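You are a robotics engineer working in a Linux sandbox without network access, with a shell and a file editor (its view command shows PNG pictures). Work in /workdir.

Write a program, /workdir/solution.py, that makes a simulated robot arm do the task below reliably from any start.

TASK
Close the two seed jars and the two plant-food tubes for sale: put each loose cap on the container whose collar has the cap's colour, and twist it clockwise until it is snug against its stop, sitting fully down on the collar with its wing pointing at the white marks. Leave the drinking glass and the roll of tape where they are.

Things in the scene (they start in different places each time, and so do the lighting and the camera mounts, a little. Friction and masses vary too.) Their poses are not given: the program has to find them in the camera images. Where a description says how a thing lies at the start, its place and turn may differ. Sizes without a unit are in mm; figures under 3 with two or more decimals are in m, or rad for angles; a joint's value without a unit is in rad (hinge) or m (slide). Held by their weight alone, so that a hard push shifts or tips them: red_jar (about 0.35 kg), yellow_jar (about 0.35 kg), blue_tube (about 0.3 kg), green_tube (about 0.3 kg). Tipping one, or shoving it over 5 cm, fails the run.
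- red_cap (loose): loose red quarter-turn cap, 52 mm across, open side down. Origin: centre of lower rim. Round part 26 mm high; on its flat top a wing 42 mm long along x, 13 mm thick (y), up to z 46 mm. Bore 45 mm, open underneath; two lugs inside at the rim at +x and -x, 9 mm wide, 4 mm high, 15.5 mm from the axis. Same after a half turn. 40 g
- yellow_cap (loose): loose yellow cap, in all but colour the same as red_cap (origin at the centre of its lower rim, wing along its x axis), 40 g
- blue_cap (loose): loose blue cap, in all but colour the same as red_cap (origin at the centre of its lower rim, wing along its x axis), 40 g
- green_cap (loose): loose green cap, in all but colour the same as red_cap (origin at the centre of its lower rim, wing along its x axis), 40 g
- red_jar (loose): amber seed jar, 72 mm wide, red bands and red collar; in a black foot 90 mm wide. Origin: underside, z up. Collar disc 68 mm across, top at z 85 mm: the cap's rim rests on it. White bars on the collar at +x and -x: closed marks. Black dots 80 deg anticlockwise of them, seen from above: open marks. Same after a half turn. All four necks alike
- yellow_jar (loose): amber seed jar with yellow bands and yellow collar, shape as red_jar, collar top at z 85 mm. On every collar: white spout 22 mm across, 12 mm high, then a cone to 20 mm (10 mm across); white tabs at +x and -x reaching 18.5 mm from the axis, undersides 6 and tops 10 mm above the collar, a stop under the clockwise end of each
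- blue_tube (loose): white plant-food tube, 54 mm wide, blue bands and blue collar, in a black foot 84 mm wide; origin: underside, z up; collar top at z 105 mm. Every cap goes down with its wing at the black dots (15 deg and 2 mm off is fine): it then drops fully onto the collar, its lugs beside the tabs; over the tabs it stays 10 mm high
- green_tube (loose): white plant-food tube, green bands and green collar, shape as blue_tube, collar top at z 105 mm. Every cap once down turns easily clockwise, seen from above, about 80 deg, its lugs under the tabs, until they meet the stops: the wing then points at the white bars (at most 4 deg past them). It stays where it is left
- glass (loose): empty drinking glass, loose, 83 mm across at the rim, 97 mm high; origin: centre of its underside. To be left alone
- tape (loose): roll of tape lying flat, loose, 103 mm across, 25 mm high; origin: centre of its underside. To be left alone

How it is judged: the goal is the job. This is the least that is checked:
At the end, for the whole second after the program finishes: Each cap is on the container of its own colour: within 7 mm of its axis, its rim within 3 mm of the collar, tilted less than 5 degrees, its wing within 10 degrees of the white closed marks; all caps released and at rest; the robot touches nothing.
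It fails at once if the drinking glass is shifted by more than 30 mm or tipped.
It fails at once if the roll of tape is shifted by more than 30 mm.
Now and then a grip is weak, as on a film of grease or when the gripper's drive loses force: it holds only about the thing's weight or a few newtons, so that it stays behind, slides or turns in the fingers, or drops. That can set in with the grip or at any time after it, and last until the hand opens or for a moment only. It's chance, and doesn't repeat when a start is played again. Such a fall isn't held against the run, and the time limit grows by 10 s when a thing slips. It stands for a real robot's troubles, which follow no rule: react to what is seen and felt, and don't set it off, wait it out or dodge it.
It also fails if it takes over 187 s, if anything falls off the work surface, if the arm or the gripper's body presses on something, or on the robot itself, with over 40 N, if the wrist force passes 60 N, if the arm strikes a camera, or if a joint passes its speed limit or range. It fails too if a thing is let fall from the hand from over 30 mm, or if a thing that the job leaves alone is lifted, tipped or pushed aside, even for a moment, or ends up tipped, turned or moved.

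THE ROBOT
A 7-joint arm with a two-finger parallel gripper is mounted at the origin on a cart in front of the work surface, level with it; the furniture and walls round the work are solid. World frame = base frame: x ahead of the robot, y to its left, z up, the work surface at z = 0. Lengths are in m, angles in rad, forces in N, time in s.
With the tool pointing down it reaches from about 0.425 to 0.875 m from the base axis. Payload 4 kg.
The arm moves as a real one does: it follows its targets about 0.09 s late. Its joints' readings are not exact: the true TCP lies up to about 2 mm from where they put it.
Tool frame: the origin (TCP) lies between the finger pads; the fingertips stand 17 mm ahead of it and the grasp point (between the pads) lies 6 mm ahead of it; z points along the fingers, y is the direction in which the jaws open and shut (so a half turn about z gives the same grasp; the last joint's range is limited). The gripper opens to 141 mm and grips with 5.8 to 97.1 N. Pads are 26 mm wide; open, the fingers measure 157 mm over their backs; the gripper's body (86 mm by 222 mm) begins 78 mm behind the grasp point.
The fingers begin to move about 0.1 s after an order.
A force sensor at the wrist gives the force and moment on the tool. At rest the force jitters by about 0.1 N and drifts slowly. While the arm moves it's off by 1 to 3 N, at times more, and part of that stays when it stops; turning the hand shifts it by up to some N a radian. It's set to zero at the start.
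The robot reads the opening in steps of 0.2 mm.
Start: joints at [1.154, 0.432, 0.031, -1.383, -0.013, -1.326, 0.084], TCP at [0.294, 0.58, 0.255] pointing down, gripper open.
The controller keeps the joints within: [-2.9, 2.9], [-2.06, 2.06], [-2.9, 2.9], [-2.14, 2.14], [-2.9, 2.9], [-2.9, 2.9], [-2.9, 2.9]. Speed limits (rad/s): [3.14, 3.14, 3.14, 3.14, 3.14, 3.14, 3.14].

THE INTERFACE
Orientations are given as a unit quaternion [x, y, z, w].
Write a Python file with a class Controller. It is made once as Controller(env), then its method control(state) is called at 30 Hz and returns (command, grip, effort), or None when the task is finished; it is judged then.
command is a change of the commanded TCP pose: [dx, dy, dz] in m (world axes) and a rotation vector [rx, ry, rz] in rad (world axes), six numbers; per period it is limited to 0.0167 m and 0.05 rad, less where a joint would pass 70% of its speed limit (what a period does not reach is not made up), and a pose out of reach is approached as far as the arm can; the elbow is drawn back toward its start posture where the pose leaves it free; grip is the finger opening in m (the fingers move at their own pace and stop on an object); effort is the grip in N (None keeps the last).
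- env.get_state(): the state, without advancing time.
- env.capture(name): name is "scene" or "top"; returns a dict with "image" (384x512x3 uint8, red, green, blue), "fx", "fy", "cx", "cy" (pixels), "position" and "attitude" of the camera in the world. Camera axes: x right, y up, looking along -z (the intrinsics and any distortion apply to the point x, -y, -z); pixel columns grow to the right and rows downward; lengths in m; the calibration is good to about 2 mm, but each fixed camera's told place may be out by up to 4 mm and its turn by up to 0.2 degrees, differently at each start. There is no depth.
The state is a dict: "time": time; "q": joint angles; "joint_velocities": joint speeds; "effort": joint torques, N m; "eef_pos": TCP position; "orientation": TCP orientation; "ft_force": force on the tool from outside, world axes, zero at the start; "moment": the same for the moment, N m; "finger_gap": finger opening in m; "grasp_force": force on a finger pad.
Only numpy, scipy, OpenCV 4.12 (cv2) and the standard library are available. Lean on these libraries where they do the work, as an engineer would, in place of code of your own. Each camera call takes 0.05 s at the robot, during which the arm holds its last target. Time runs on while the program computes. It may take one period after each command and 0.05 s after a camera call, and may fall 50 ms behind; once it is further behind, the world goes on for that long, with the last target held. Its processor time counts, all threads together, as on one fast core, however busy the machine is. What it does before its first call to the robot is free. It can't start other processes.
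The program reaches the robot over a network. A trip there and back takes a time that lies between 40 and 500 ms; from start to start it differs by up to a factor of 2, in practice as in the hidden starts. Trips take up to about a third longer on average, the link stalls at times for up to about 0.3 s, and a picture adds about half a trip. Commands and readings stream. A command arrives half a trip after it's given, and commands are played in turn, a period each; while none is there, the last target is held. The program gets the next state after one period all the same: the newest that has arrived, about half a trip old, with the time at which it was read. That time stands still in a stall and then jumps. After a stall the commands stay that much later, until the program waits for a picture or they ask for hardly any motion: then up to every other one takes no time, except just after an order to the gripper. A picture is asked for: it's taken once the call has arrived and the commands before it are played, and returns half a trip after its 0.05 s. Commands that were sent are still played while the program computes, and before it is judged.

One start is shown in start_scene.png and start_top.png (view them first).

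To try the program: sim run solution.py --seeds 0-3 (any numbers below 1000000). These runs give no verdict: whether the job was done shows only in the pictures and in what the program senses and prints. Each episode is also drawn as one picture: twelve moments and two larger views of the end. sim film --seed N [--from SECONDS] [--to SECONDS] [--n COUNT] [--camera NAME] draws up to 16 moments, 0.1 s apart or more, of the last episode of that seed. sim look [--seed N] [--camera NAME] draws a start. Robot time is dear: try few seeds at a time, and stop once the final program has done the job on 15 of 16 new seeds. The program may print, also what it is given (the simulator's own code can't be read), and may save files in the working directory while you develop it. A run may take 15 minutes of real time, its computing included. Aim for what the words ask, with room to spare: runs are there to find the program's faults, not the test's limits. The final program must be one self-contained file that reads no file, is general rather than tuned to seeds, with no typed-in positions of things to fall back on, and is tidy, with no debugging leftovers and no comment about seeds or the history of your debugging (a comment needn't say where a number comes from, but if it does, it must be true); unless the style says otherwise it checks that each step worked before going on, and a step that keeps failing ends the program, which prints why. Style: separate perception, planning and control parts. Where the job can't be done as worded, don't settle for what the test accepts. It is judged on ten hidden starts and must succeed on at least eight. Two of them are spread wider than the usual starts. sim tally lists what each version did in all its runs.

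View /workdir/start_scene.png

View /workdir/start_top.png

```bash
cd /workdir; ls -la; sim --help; sim run --help; sim film --help; sim look --help; nproc; python3 -c "import cv2, scipy, numpy; print(cv2.__version__, scipy.__version__, numpy.__version__)"
```

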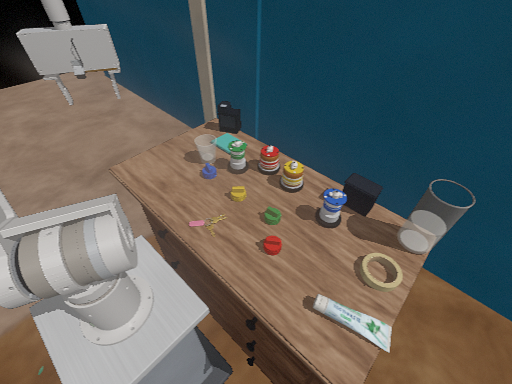

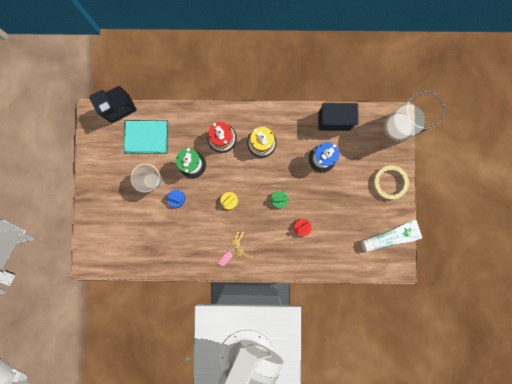

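```text
total 548
drwxr-xr-x  3 agent agent   4096 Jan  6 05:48 .
drwxr-xr-x 23 root  root    4096 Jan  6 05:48 ..
drwxr-xr-x  2 agent agent   4096 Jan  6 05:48 pics
-rw-r--r--  1 agent agent 305949 Jan  1  1970 start_scene.png
-rw-r--r--  1 agent agent 239075 Jan  1  1970 start_top.png
usage: sim [-h] {run,look,film,tally} ...

positional arguments:
  {run,look,film,tally}

options:
  -h, --help            show this help message and exit
usage: sim run [-h] [--seeds SEEDS] [--film] program

positional arguments:
  program

options:
  -h, --help     show this help message and exit
  --seeds SEEDS
  --film
usage: sim film [-h] [--seed SEED] [--from START] [--to STOP] [--n N]
                [--camera CAMERA]

options:
  -h, --help       show this help message and exit
  --seed SEED
  --from START
  --to STOP
  --n N
  --camera CAMERA
usage: sim look [-h] [--seed SEED] [--camera CAMERA]

options:
  -h, --help       show this help message and exit
  --seed SEED
  --camera CAMERA
4
4.12.0 1.16.1 2.3.5
```

```bash
cd /workdir; mkdir -p data; cat > probe.py <<'E'
import numpy as np, pickle, time, os
class Controller:
    def __init__(s, env):
        s.env=env; s.n=0
    def control(s, st):
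        if s.n==0:
            d={'state':st}
            for k in range(2):
              for c in ('top','scene'):
                d[c+str(k)]=s.env.capture(c); print(c, s.env.get_state()['time'])
            print(st)
            for c in ('top0','scene0'): print({k:v for k,v in d[c].items() if k!='image'})
            i=len(os.listdir('/workdir/data'))
            pickle.dump(d,open('/workdir/data/s%d_%d.pkl'%(i,int(d['top0']['image'].sum())),'wb'))
        s.n+=1
        return None
E
sim run probe.py --seeds 0-7; ls data pics
```

```text
seed 0: ran (2.74 s)
  peaks (forces smoothed over 0.04 s; joint_speed as a share of its limit): {'wrist_N': 0.01, 'joint_speed': 0.0}
  printed:
    top 0.25
    scene 0.6167
    top 0.9833
    scene 1.3417
    {'time': 0.0, 'q': array([ 1.15190283,  0.43251957,  0.03415683, -1.38814728, -0.0132269 ,
           -1.32368076,  0.08576325]), 'joint_velocities': array([-1.75867642e-03, -1.03435758e-03, -1.28553451e-03,  3.70824941e-05,
            4.27763175e-04,  2.36671507e-03,  4.05182292e-04]), 'effort': array([-2.50615753e-01, -4.40625093e+01, -2.06890824e+00,  1.46831119e+01,
           -1.62570233e+00, -1.47813254e-01,  1.17077972e-02]), 'eef_pos': array([0.29317887, 0.57882078, 0.25323128]), 'orientation': array([ 8.52413102e-01,  5.22866877e-01, -1.45334210e-03,  1.42016565e-04]), 'ft_force': array([0., 0., 0.]), 'moment': array([-0.00215695, -0.0013952 , -0.0032444 ]), 'grasp_force': 0.0, 'finger_gap': 0.140448}
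    {'fx': 442.3373444068747, 'fy': 442.3373444068747, 'cx': 252.40760765385937, 'cy': 189.4752115997448, 'position': array([0.426151  , 0.0167572 , 1.34818333]), 'attitude': array([ 0.02135132, -0.02244492, -0.70529552,  0.70823625])}
    {'fx': 254.7926057511187, 'fy': 254.7926057511187, 'cx': 255.9850922469786, 'cy': 190.47905757894628, 'position': array([ 0.06142573, -0.41833722,  0.62946594]), 'attitude': array([ 0.34968022, -0.14228763, -0.37689302,  0.84583073])}
seed 1: ran (2.9 s)
  peaks (forces smoothed over 0.04 s; joint_speed as a share of its limit): {'wrist_N': 0.01, 'joint_speed': 0.0}
  printed:
    top 0.2667
    scene 0.675
    top 1.075
    scene 1.4833
    {'time': 0.0, 'q': array([ 1.15190434,  0.43252095,  0.03415472, -1.38814878, -0.01322648,
           -1.32367677,  0.08576027]), 'joint_velocities': array([-0.00151293, -0.00041024,  0.00192076,  0.00149093,  0.00063872,
            0.00109108,  0.00088665]), 'effort': array([-2.50097498e-01, -4.40586530e+01, -2.06705437e+00,  1.46877024e+01,
           -1.62226719e+00, -1.46332164e-01,  1.16474179e-02]), 'eef_pos': array([0.29317916, 0.57882125, 0.2532298 ]), 'orientation': array([ 8.52412451e-01,  5.22867939e-01, -1.45278578e-03,  1.41861686e-04]), 'ft_force': array([0., 0., 0.]), 'moment': array([ 0.0032016 , -0.00732512,  0.00216721]), 'grasp_force': 0.0, 'finger_gap': 0.140448}
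    {'fx': 442.3373444068747, 'fy': 442.3373444068747, 'cx': 252.40760765385937, 'cy': 189.4752115997448, 'position': array([0.42840078, 0.00531164, 1.34528757]), 'attitude': array([-0.01051759,  0.01581363,  0.71375152, -0.70014147])}
    {'fx': 254.7926057511187, 'fy': 254.7926057511187, 'cx': 255.9850922469786, 'cy': 190.47905757894628, 'position': array([ 0.0767316 , -0.40053658,  0.63405051]), 'attitude': array([ 0.35125811, -0.15213692, -0.37039812,  0.84633169])}
seed 2: ran (2.58 s)
  peaks (forces smoothed over 0.04 s; joint_speed as a share of its limit): {'wrist_N': 0.01, 'joint_speed': 0.0}
  printed:
    top 0.225
    scene 0.5583
    top 0.8667
    scene 1.1833
    {'time': 0.0, 'q': array([ 1.15190637,  0.43252101,  0.03415569, -1.38814742, -0.01322812,
           -1.32367556,  0.08576128]), 'joint_velocities': array([ 0.0009695 ,  0.00026028,  0.0011134 , -0.0011881 ,  0.00043126,
            0.00023358,  0.00036717]), 'effort': array([-2.50685322e-01, -4.40621927e+01, -2.07281793e+00,  1.46830699e+01,
           -1.62464586e+00, -1.47551533e-01,  7.53659524e-03]), 'eef_pos': array([0.29317842, 0.57882293, 0.25323039]), 'orientation': array([ 8.52411854e-01,  5.22868917e-01, -1.45141401e-03,  1.41589629e-04]), 'ft_force': array([0., 0., 0.]), 'moment': array([ 0.00080631,  0.00420659, -0.00229106]), 'grasp_force': 0.0, 'finger_gap': 0.140448}
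    {'fx': 442.3373444068747, 'fy': 442.3373444068747, 'cx': 252.40760765385937, 'cy': 189.4752115997448, 'position': array([ 4.12919420e-01, -1.25646443e-03,  1.37192204e+00]), 'attitude': array([-0.02181687,  0.01952088,  0.71705805, -0.69639839])}
    {'fx': 254.7926057511187, 'fy': 254.7926057511187, 'cx': 255.9850922469786, 'cy': 190.47905757894628, 'position': array([ 0.05740167, -0.42024865,  0.64004104]), 'attitude': array([ 0.34441821, -0.15066443, -0.3678859 ,  0.85049179])}
seed 3: ran (2.79 s)
  peaks (forces smoothed over 0.04 s; joint_speed as a share of its limit): {'wrist_N': 0.01, 'joint_speed': 0.0}
  printed:
    top 0.2667
    scene 0.625
    top 1.0167
    scene 1.3917
    {'time': 0.0, 'q': array([ 1.15190491,  0.43252073,  0.03415419, -1.38814759, -0.01322445,
           -1.32367756,  0.08576175]), 'joint_velocities': array([ 9.22664895e-05,  5.91962713e-04, -2.25372422e-04, -7.96810713e-04,
           -3.82939701e-04, -1.20710601e-03,  1.48008078e-04]), 'effort': array([-2.46770168e-01, -4.40605459e+01, -2.07080459e+00,  1.46795481e+01,
           -1.62474611e+00, -1.45313237e-01,  1.24522449e-02]), 'eef_pos': array([0.29317856, 0.57882172, 0.25323038]), 'orientation': array([ 8.52412952e-01,  5.22867123e-01, -1.45305617e-03,  1.40986312e-04]), 'ft_force': array([0., 0., 0.]), 'moment': array([-0.00213081, -0.00296221, -0.00452973]), 'grasp_force': 0.0, 'finger_gap': 0.140448}
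    {'fx': 442.3373444068747, 'fy': 442.3373444068747, 'cx': 252.40760765385937, 'cy': 189.4752115997448, 'position': array([ 0.42840245, -0.00180709,  1.36726086]), 'attitude': array([-0.01731584,  0.01454596,  0.71139697, -0.70242646])}
    {'fx': 254.7926057511187, 'fy': 254.7926057511187, 'cx': 255.9850922469786, 'cy': 190.47905757894628, 'position': array([ 0.06630388, -0.40902421,  0.64416027]), 'attitude': array([ 0.35011401, -0.15202989, -0.34475247,  0.85758546])}
seed 4: ran (2.46 s)
  peaks (forces smoothed over 0.04 s; joint_speed as a share of its limit): {'wrist_N': 0.01, 'joint_speed': 0.0}
  printed:
    top 0.2167
    scene 0.5
    top 0.7833
    scene 1.0833
    {'time': 0.0, 'q': array([ 1.1519047 ,  0.43252102,  0.03415527, -1.38814638, -0.01322616,
           -1.32367766,  0.08575848]), 'joint_velocities': array([-0.00056401, -0.00108464, -0.00066525,  0.00043343,  0.00026161,
           -0.00052121,  0.00014365]), 'effort': array([-2.49301420e-01, -4.40653136e+01, -2.07221381e+00,  1.46837771e+01,
           -1.62650039e+00, -1.42474787e-01,  6.60240619e-03]), 'eef_pos': array([0.2931789 , 0.57882228, 0.25323075]), 'orientation': array([ 8.52411790e-01,  5.22869019e-01, -1.45236112e-03,  1.41219691e-04]), 'ft_force': array([0., 0., 0.]), 'moment': array([ 0.00841359, -0.00604299,  0.00903524]), 'grasp_force': 0.0, 'finger_gap': 0.140448}
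    {'fx': 442.3373444068747, 'fy': 442.3373444068747, 'cx': 252.40760765385937, 'cy': 189.4752115997448, 'position': array([0.43018071, 0.00380874, 1.34275944]), 'attitude': array([-0.01994484,  0.02541538,  0.71774968, -0.69555134])}
    {'fx': 254.7926057511187, 'fy': 254.7926057511187, 'cx': 255.9850922469786, 'cy': 190.47905757894628, 'position': array([ 0.07300575, -0.39760835,  0.65391598]), 'attitude': array([ 0.33397904, -0.14890275, -0.37487313,  0.85191321])}
seed 5: ran (2.53 s)
  peaks (forces smoothed over 0.04 s; joint_speed as a share of its limit): {'wrist_N': 0.01, 'joint_speed': 0.0}
  printed:
    top 0.225
    scene 0.5333
    top 0.85
    scene 1.1333
    {'time': 0.0, 'q': array([ 1.15190502,  0.43251942,  0.03415488, -1.38814989, -0.01322588,
           -1.32367956,  0.08575802]), 'joint_velocities': array([-9.02407668e-04, -1.82805072e-03,  6.17319436e-04,  1.08845743e-05,
            3.57829344e-04, -2.30413847e-03, -8.30715180e-04]), 'effort': array([-2.47692966e-01, -4.40662503e+01, -2.06867945e+00,  1.46777731e+01,
           -1.62719627e+00, -1.48509239e-01,  1.32814964e-02]), 'eef_pos': array([0.29317794, 0.5788202 , 0.25323029]), 'orientation': array([ 8.52411682e-01,  5.22869191e-01, -1.45391521e-03,  1.42323176e-04]), 'ft_force': array([0., 0., 0.]), 'moment': array([-0.00071104,  0.00190324,  0.00305092]), 'grasp_force': 0.0, 'finger_gap': 0.140448}
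    {'fx': 442.3373444068747, 'fy': 442.3373444068747, 'cx': 252.40760765385937, 'cy': 189.4752115997448, 'position': array([0.40397151, 0.00435564, 1.37218001]), 'attitude': array([-0.02355146,  0.02575513,  0.71316183, -0.70013013])}
    {'fx': 254.7926057511187, 'fy': 254.7926057511187, 'cx': 255.9850922469786, 'cy': 190.47905757894628, 'position': array([ 0.06737409, -0.39194171,  0.631565  ]), 'attitude': array([ 0.36014865, -0.15824765, -0.38132755,  0.83656436])}
seed 6: ran (2.43 s)
  peaks (forces smoothed over 0.04 s; joint_speed as a share of its limit): {'wrist_N': 0.01, 'joint_speed': 0.0}
  printed:
    top 0.2
    scene 0.4833
    top 0.7667
    scene 1.05
    {'time': 0.0, 'q': array([ 1.1519027 ,  0.43251917,  0.03415482, -1.38814824, -0.01322862,
           -1.32367582,  0.08576063]), 'joint_velocities': array([ 3.26709682e-05, -1.21620080e-03, -4.30012217e-04,  5.57737256e-04,
           -4.08912946e-05, -6.23882057e-04,  3.02802191e-04]), 'effort': array([-2.46031088e-01, -4.40588529e+01, -2.06874367e+00,  1.46838037e+01,
           -1.62890028e+00, -1.45574843e-01,  8.95502195e-03]), 'eef_pos': array([0.29318095, 0.57882107, 0.25323129]), 'orientation': array([ 8.52412819e-01,  5.22867346e-01, -1.45084479e-03,  1.41732000e-04]), 'ft_force': array([0., 0., 0.]), 'moment': array([0.00370151, 0.00134702, 0.00171678]), 'grasp_force': 0.0, 'finger_gap': 0.140448}
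    {'fx': 442.3373444068747, 'fy': 442.3373444068747, 'cx': 252.40760765385937, 'cy': 189.4752115997448, 'position': array([ 0.41263594, -0.01486727,  1.37164752]), 'attitude': array([ 0.02160062, -0.01813021, -0.69865436,  0.71490334])}
    {'fx': 254.7926057511187, 'fy': 254.7926057511187, 'cx': 255.9850922469786, 'cy': 190.47905757894628, 'position': array([ 0.07868126, -0.39214891,  0.65509945]), 'attitude': array([ 0.34503889, -0.14667341, -0.37968093,  0.84574078])}
seed 7: ran (2.61 s)
  peaks (forces smoothed over 0.04 s; joint_speed as a share of its limit): {'wrist_N': 0.01, 'joint_speed': 0.0}
  printed:
    top 0.2333
    scene 0.5583
    top 0.8833
    scene 1.2167
    {'time': 0.0, 'q': array([ 1.15190325,  0.43252107,  0.0341545 , -1.38815047, -0.01322615,
           -1.32367907,  0.08576055]), 'joint_velocities': array([-2.04221038e-06, -1.90834930e-04,  1.48540346e-03, -9.26057170e-04,
            2.36346132e-04,  4.72905397e-04, -4.85679549e-04]), 'effort': array([-2.42703000e-01, -4.40648667e+01, -2.07515729e+00,  1.46873723e+01,
           -1.62678393e+00, -1.51959174e-01,  1.19912274e-02]), 'eef_pos': array([0.2931792 , 0.57881946, 0.253229  ]), 'orientation': array([ 8.52412876e-01,  5.22867243e-01, -1.45450907e-03,  1.42988763e-04]), 'ft_force': array([0., 0., 0.]), 'moment': array([-0.00451833,  0.00302586,  0.00819725]), 'grasp_force': 0.0, 'finger_gap': 0.140448}
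    {'fx': 442.3373444068747, 'fy': 442.3373444068747, 'cx': 252.40760765385937, 'cy': 189.4752115997448, 'position': array([0.43022357, 0.01529425, 1.34149091]), 'attitude': array([-0.00525622,  0.02436096,  0.712563  , -0.70116538])}
    {'fx': 254.7926057511187, 'fy': 254.7926057511187, 'cx': 255.9850922469786, 'cy': 190.47905757894628, 'position': array([ 0.04803055, -0.41332011,  0.62767774]), 'attitude': array([ 0.36161837, -0.16186761, -0.38738203,  0.83244591])}
8 run
data:
s0_75504601.pkl
s1_73775115.pkl
s2_75210739.pkl
s3_73724335.pkl
s4_65896790.pkl
s5_73676821.pkl
s6_70832917.pkl
s7_65951306.pkl

pics:
```

```bash
cd /workdir; cat > view.py <<'E'
import pickle,glob,cv2,numpy as np
fs=sorted(glob.glob('data/s*.pkl'))
D=[pickle.load(open(f,'rb')) for f in fs]
t=[cv2.resize(d['top0']['image'][70:300,60:440,::-1],None,fx=2,fy=2,interpolation=cv2.INTER_CUBIC) for d in D]
cv2.imwrite('pics/tops.png',np.vstack([np.hstack(t[i:i+2]) for i in range(0,8,2)]))
t=[cv2.resize(d['scene0']['image'][90:320,100:480,::-1],None,fx=2,fy=2,interpolation=cv2.INTER_CUBIC) for d in D]
cv2.imwrite('pics/scenes.png',np.vstack([np.hstack(t[i:i+2]) for i in range(0,8,2)]))
d=D[0]
print(np.std(d['top0']['image'].astype(float)-d['top1']['image'],axis=(0,1)), d['top0'].keys())
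cv2.imwrite('pics/z.png',np.vstack([cv2.resize(d['top0']['image'][110:250,150:350,::-1],None,fx=7,fy=7,interpolation=cv2.INTER_NEAREST),cv2.resize(d['scene0']['image'][125:265,170:370,::-1],None,fx=7,fy=7,interpolation=cv2.INTER_NEAREST)]))
E
python3 view.py
```

View /workdir/pics/tops.png

View /workdir/pics/scenes.png

View /workdir/pics/z.png

```text
[1.27179037 1.09502334 1.15486408] dict_keys(['image', 'fx', 'fy', 'cx', 'cy', 'position', 'attitude'])
```

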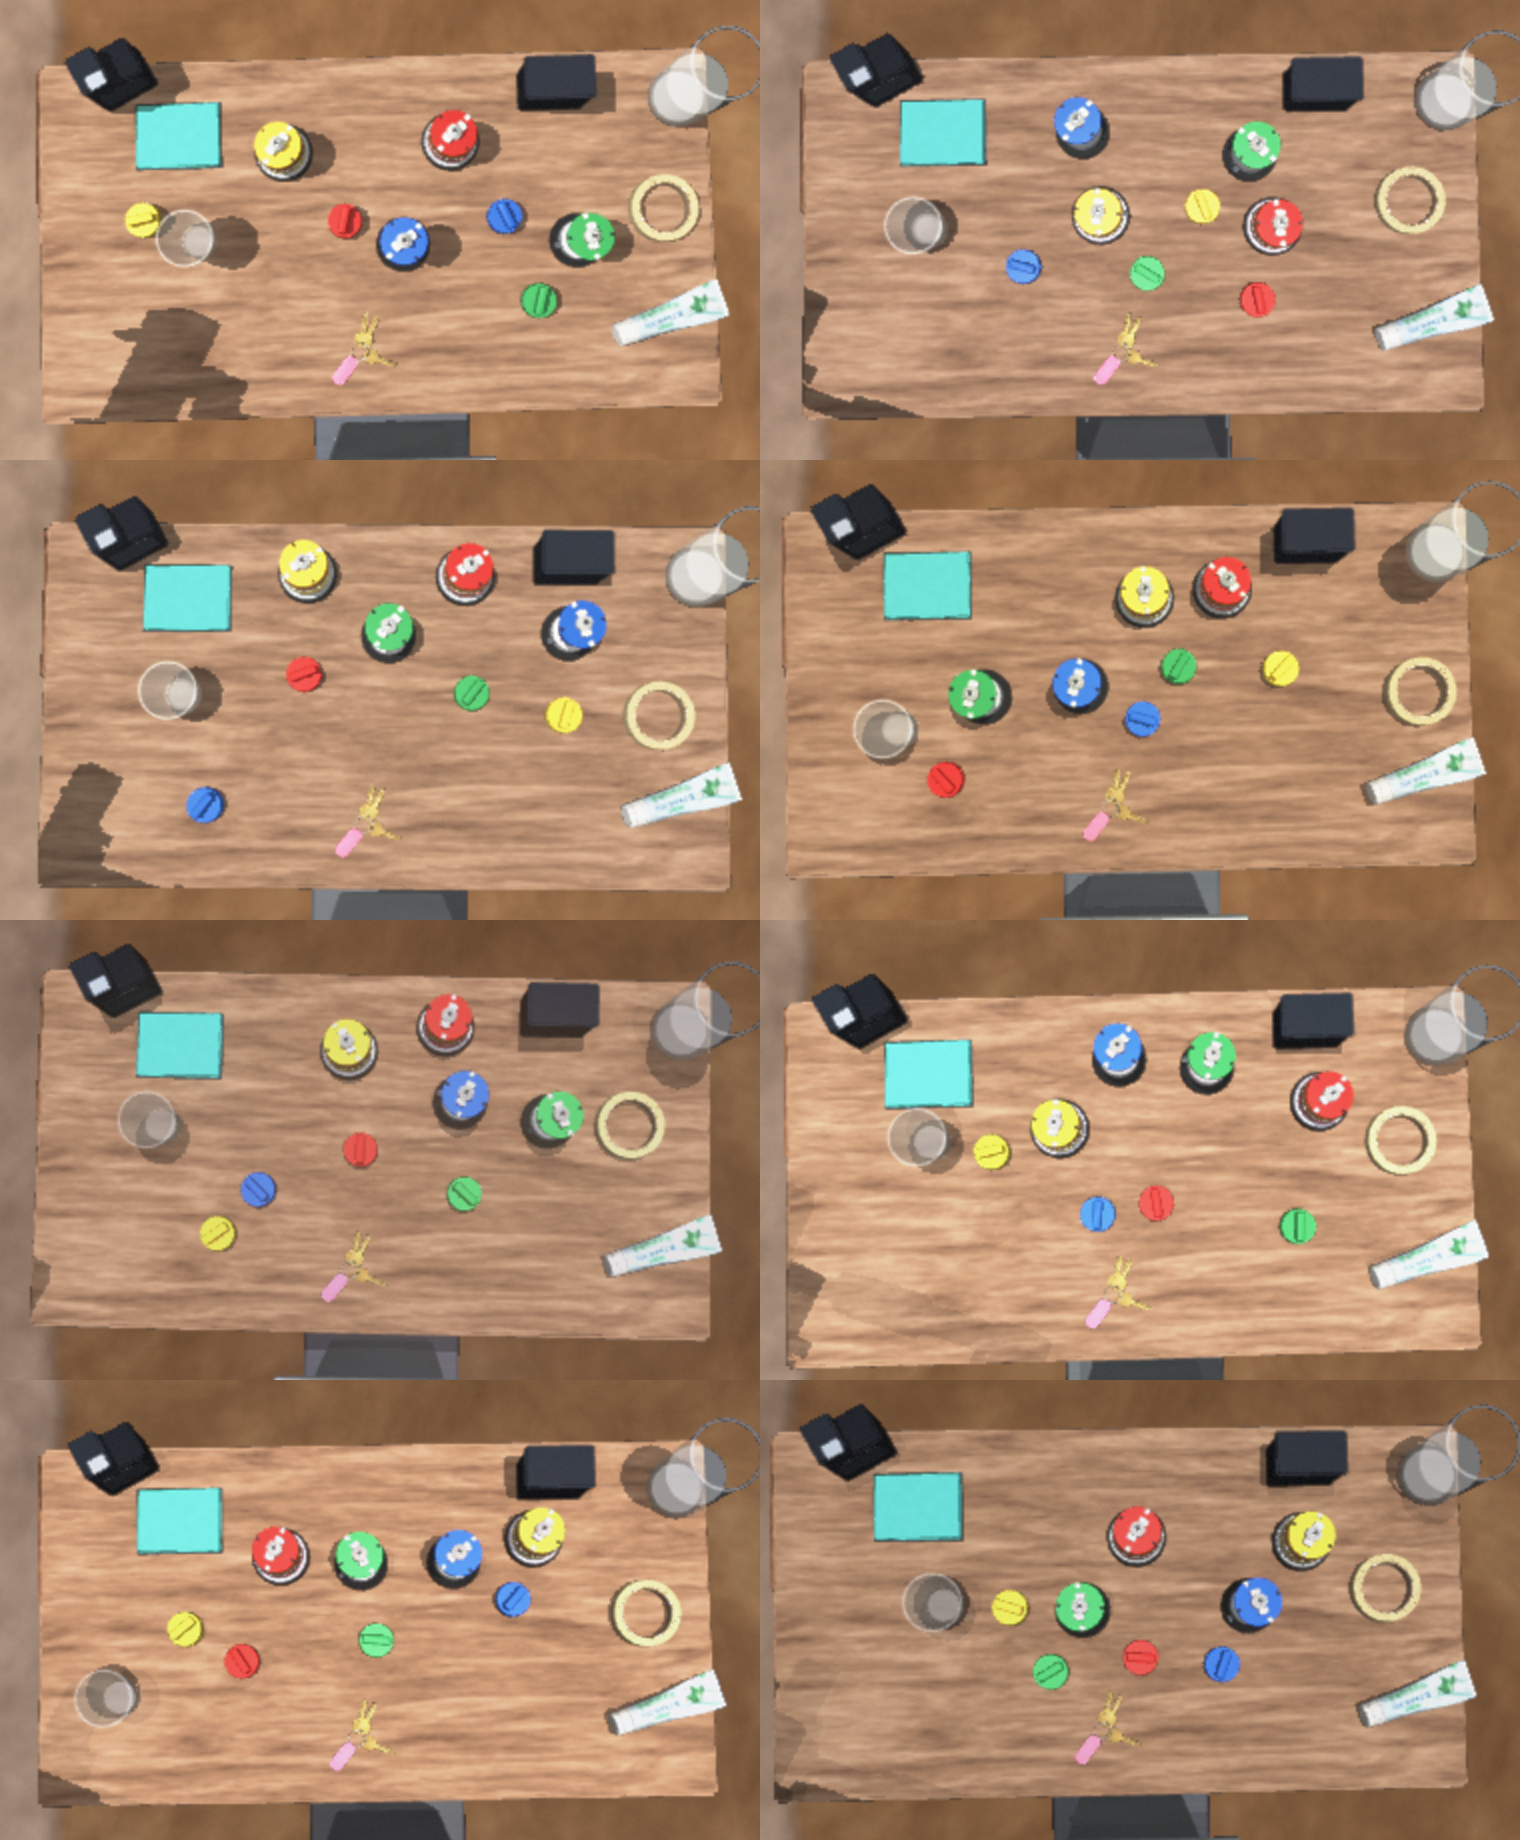

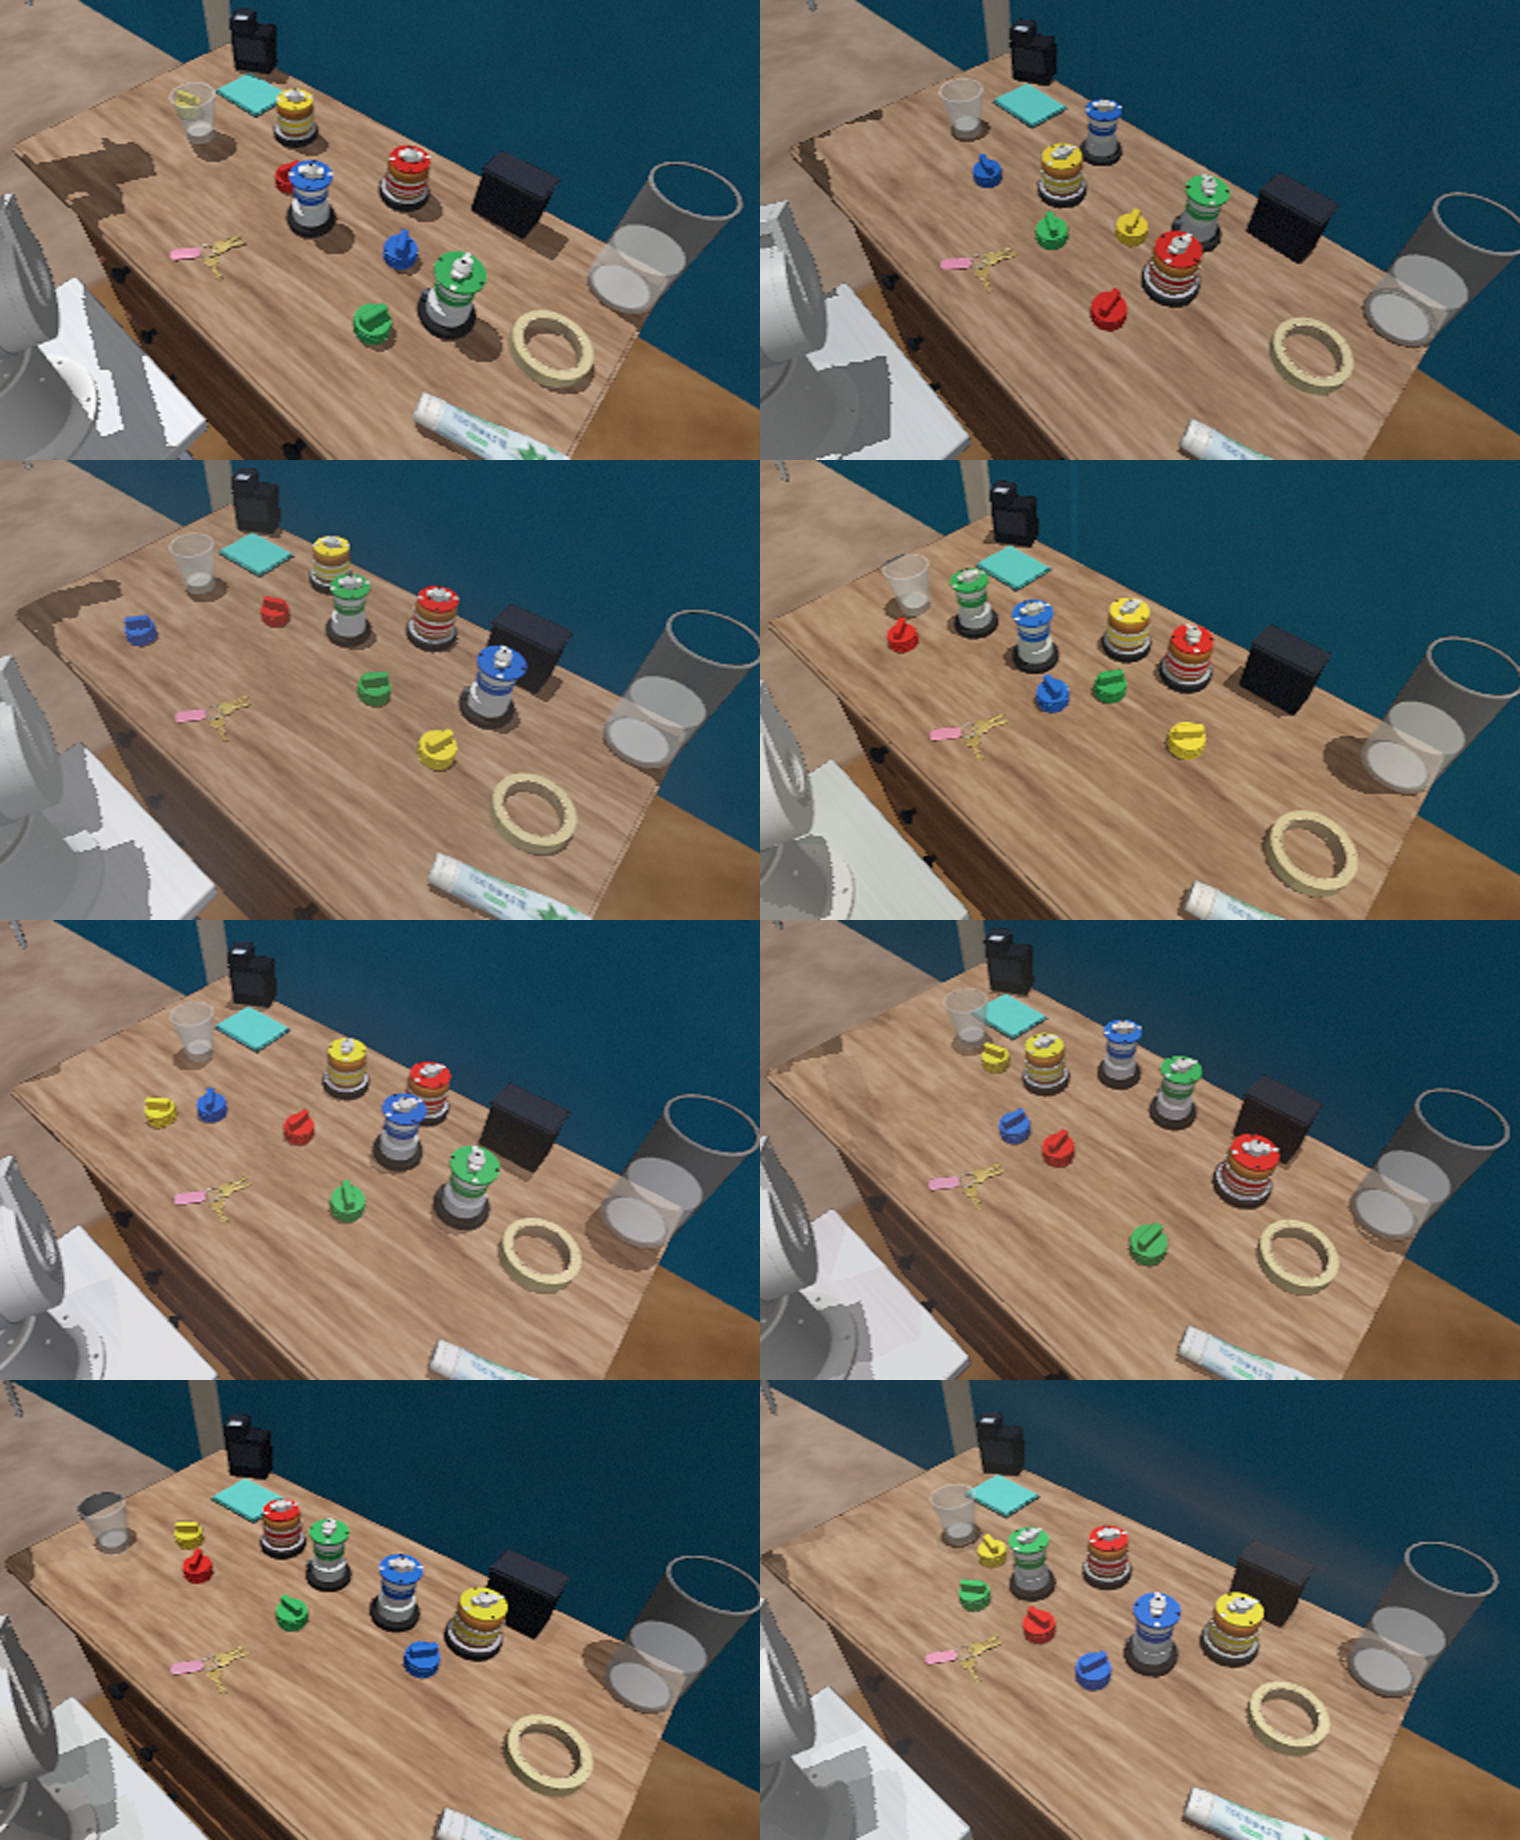

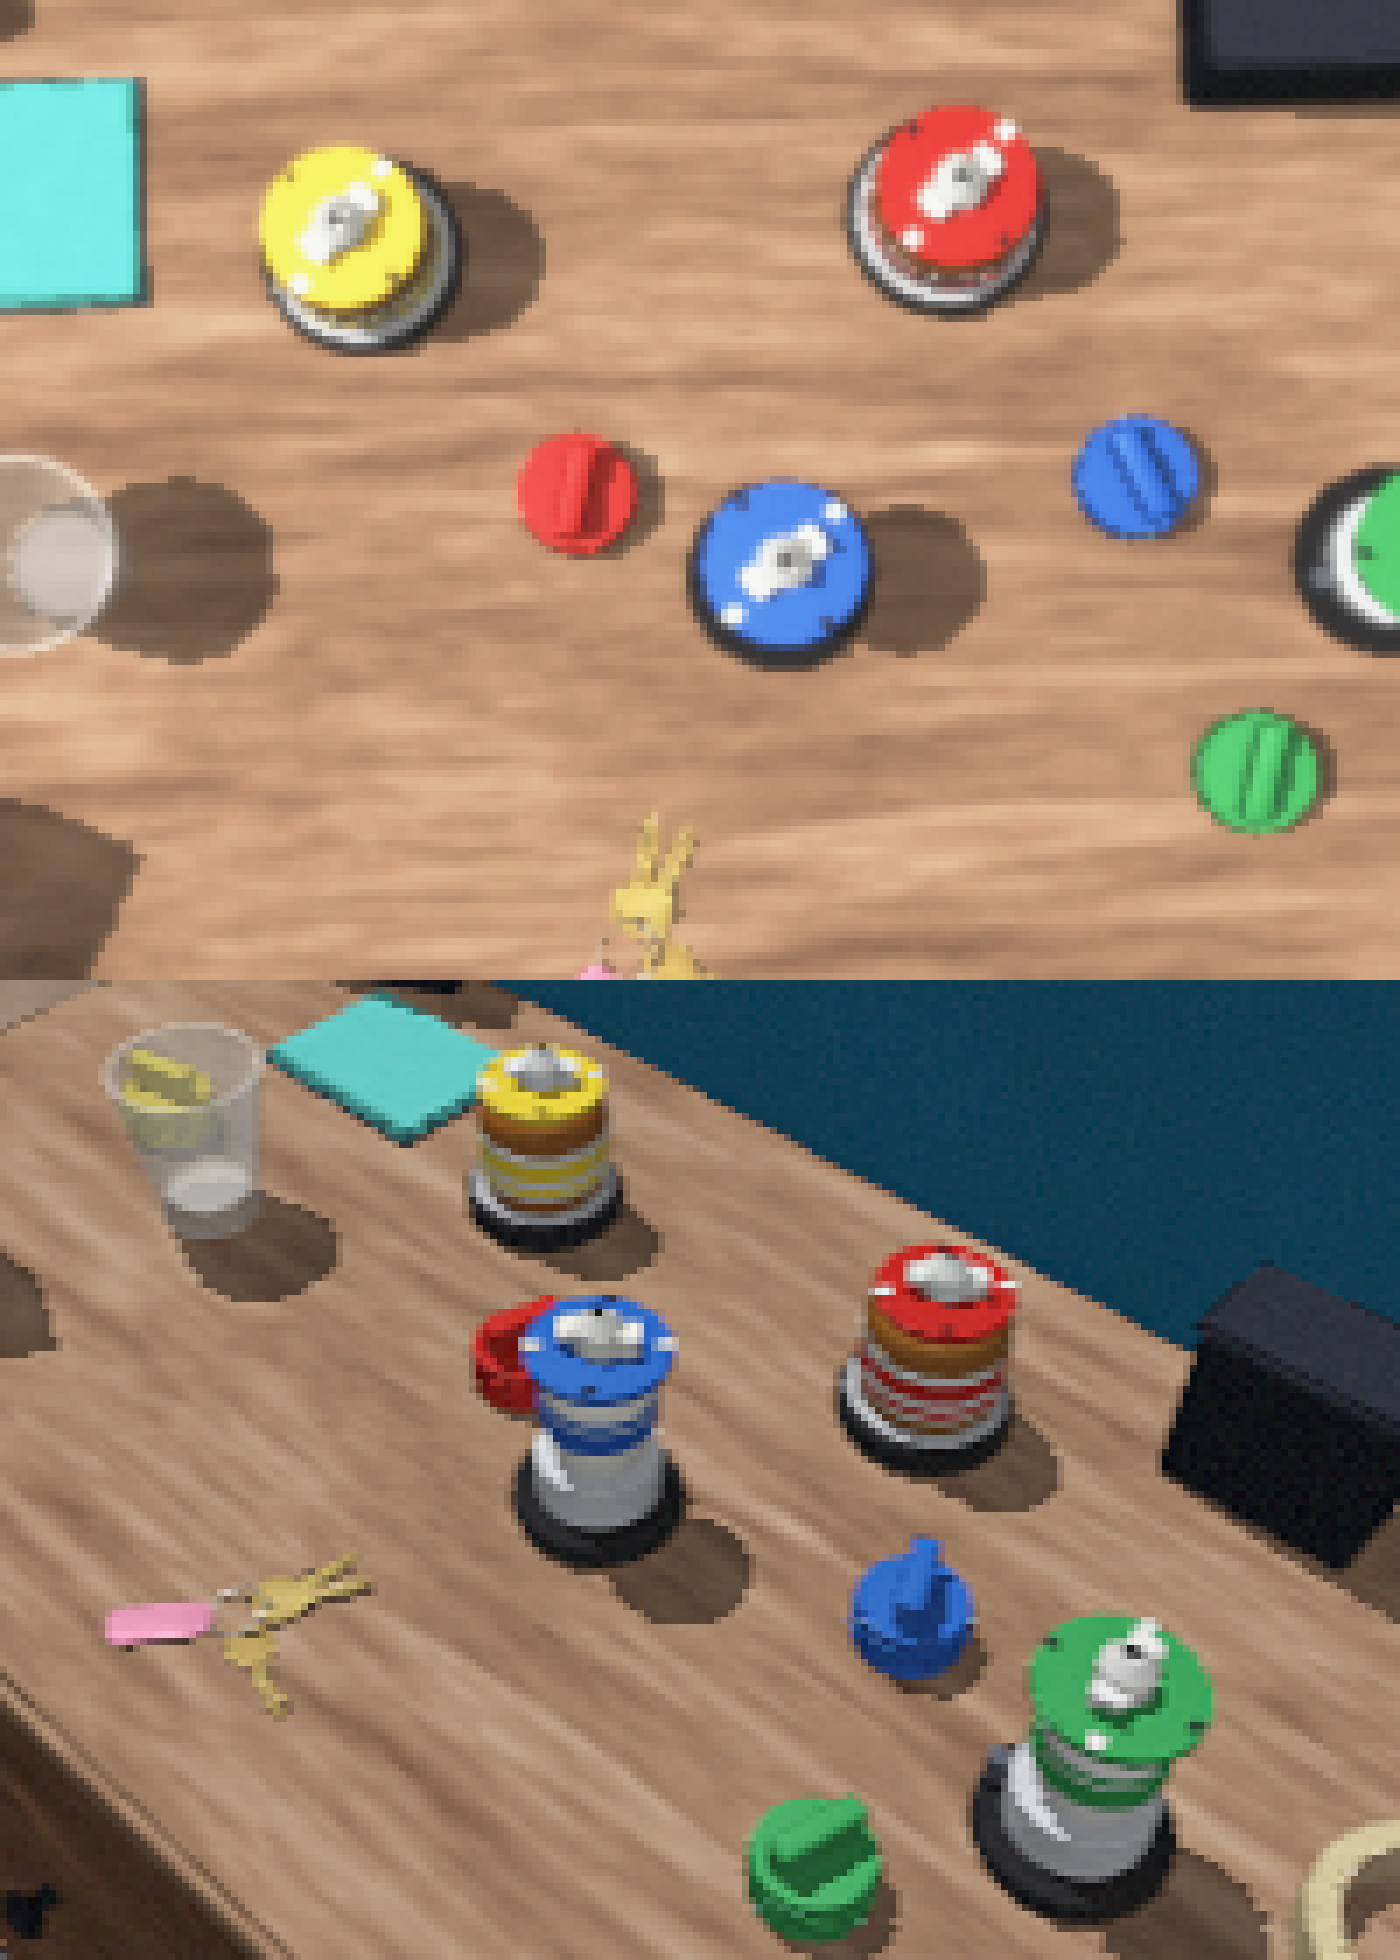

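```bash
cd /workdir; cat > v2.py <<'E'
import pickle,glob,cv2,numpy as np
from scipy.spatial.transform import Rotation as R
fs=sorted(glob.glob('data/s*.pkl'))
D=[pickle.load(open(f,'rb')) for f in fs]
def ray(c,u,v): return R.from_quat(c['attitude']).apply([(u-c['cx'])/c['fx'],-(v-c['cy'])/c['fy'],-1])
def bp(c,u,v,z):
    d=ray(c,u,v); return c['position']+d*(z-c['position'][2])/d[2]
rows=[]
for d in D:
    c=d['top0']; im=c['image']; hsv=cv2.cvtColor(im,cv2.COLOR_RGB2HSV); row=[]
    for h in (0,29,67,109):
        dh=np.abs((hsv[...,0].astype(int)-h+90)%180-90)
        m=((dh<7)&(hsv[...,1]>110)&(hsv[...,2]>110)).astype(np.uint8)
        n,l,s,ce=cv2.connectedComponentsWithStats(m)
        o=np.argsort(-s[1:,4])[:2]+1
        for k in o:
            u,v=np.round(ce[k]).astype(int)
            row.append(cv2.resize(im[v-17:v+17,u-17:u+17,::-1],None,fx=6,fy=6,interpolation=cv2.INTER_NEAREST))
            print(h,s[k,4],np.round(bp(c,*ce[k],0.09 if k==o[0] else .026)[:2],3),im[l==k].mean(0).round(),end='; ')
    print()
    rows.append(np.hstack(row))
cv2.imwrite('pics/z.png',np.vstack(rows))
def tri(pts):
    A=0;b=0
    for c,u,v in pts:
        d=ray(c,u,v);d/=np.linalg.norm(d);M=np.eye(3)-np.outer(d,d);A=A+M;b=b+M@c['position']
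    return np.linalg.solve(A,b)
d=D[0]
print('vase rim',tri([(d['top0'],60+727/2,70+63/2),(d['scene0'],100+695/2,90+191/2)]))
print('box top',tri([(d['top0'],60+560/2,70+76/2),(d['scene0'],100+522/2,90+174/2)]))
print('left',tri([(d['top0'],60+95/2,70+79/2),(d['scene0'],100+245/2,90+19/2)]))
for u,v in((40,68),(710,50),(45,422),(720,405)):print(bp(d['top0'],60+u/2,70+v/2,0))
cv2.imwrite('pics/g.png',cv2.resize(d['scene0']['image'][0:140,0:160,::-1],None,fx=6,fy=6,interpolation=cv2.INTER_CUBIC))
E
python3 v2.py
```

View /workdir/pics/z.png

View /workdir/pics/g.png

```text
0 338 [ 0.641 -0.102] [225.  75.  68.]; 0 244 [0.522 0.063] [212.  73.  67.]; 29 314 [0.631 0.155] [240. 232. 100.]; 29 242 [0.532 0.372] [229. 221. 100.]; 67 294 [ 0.484 -0.295] [ 88. 200. 113.]; 67 220 [ 0.393 -0.228] [ 82. 186. 105.]; 109 343 [ 0.485 -0.024] [ 84. 135. 224.]; 109 228 [ 0.523 -0.181] [ 70. 119. 213.]; 
0 347 [ 0.508 -0.191] [233.  92.  86.]; 0 259 [ 0.396 -0.165] [228.  87.  81.]; 29 230 [ 0.534 -0.08 ] [243. 235. 117.]; 29 139 [0.533 0.095] [243. 238. 127.]; 67 291 [ 0.621 -0.159] [107. 222. 138.]; 67 204 [0.438 0.001] [115. 227. 147.]; 109 309 [0.659 0.099] [ 96. 148. 230.]; 109 226 [0.451 0.189] [ 97. 148. 227.]; 
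0 344 [ 0.697 -0.105] [232.  80.  73.]; 0 261 [0.546 0.137] [225.  79.  72.]; 29 324 [0.7   0.135] [243. 237. 103.]; 29 253 [ 0.486 -0.252] [240. 231.  92.]; 67 294 [0.608 0.011] [ 96. 208. 122.]; 67 221 [ 0.519 -0.114] [ 88. 196. 113.]; 109 327 [ 0.613 -0.265] [ 73. 127. 223.]; 109 244 [0.35  0.283] [ 74. 128. 214.]; 
0 362 [ 0.643 -0.124] [231.  80.  71.]; 0 271 [0.365 0.294] [224.  68.  60.]; 29 351 [ 0.631 -0.006] [240. 234. 100.]; 29 250 [ 0.52  -0.208] [235. 227.  92.]; 67 308 [0.488 0.24 ] [ 85. 197. 107.]; 67 221 [ 0.526 -0.056] [ 83. 192. 105.]; 109 354 [0.5   0.092] [ 80. 138. 224.]; 109 228 [0.449 0.   ] [ 76. 134. 222.]; 
0 330 [ 0.696 -0.095] [218.  89.  81.]; 0 240 [0.503 0.032] [214.  87.  77.]; 29 321 [0.655 0.054] [221. 217. 102.]; 29 244 [0.371 0.245] [216. 208.  88.]; 67 266 [ 0.556 -0.258] [106. 210. 127.]; 67 191 [ 0.44  -0.128] [103. 202. 122.]; 109 311 [ 0.582 -0.121] [ 98. 138. 221.]; 109 215 [0.439 0.186] [ 89. 126. 211.]; 
0 344 [ 0.595 -0.272] [234.  87.  80.]; 0 248 [ 0.45  -0.021] [234.  92.  85.]; 29 350 [0.566 0.12 ] [234. 233. 100.]; 29 257 [0.533 0.222] [229. 224.  90.]; 67 301 [ 0.656 -0.106] [100. 221. 132.]; 67 227 [ 0.409 -0.231] [ 92. 208. 122.]; 109 326 [0.672 0.028] [ 90. 158. 238.]; 109 224 [0.436 0.066] [ 91. 160. 236.]; 
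0 328 [0.599 0.159] [232.  87.  80.]; 0 243 [0.439 0.219] [225.  80.  72.]; 29 322 [ 0.62 -0.23] [231. 229. 105.]; 29 243 [0.49  0.305] [225. 221.  93.]; 67 294 [0.588 0.036] [115. 229. 146.]; 67 202 [0.467 0.015] [114. 226. 145.]; 109 324 [ 0.588 -0.108] [ 93. 152. 235.]; 109 223 [ 0.526 -0.196] [ 82. 139. 224.]; 
0 362 [ 0.61  -0.009] [224.  86.  80.]; 0 254 [ 0.429 -0.012] [221.  83.  76.]; 29 344 [ 0.6   -0.258] [226. 223.  91.]; 29 255 [0.506 0.18 ] [223. 218.  88.]; 67 327 [0.502 0.073] [ 98. 213. 130.]; 67 222 [0.41  0.121] [ 92. 206. 123.]; 109 349 [ 0.505 -0.178] [ 78. 130. 225.]; 109 239 [ 0.417 -0.133] [ 71. 122. 216.]; 
vase rim [ 0.70314957 -0.46129192  0.20265145]
box top [ 0.71826369 -0.25999652  0.09293276]
left [0.72958361 0.40997429 0.11916493]
[0.77858266 0.53660278 0.        ]
[ 0.77545414 -0.51716729  0.        ]
[0.22685825 0.53239466 0.        ]
[ 0.22311079 -0.5045657   0.        ]
```

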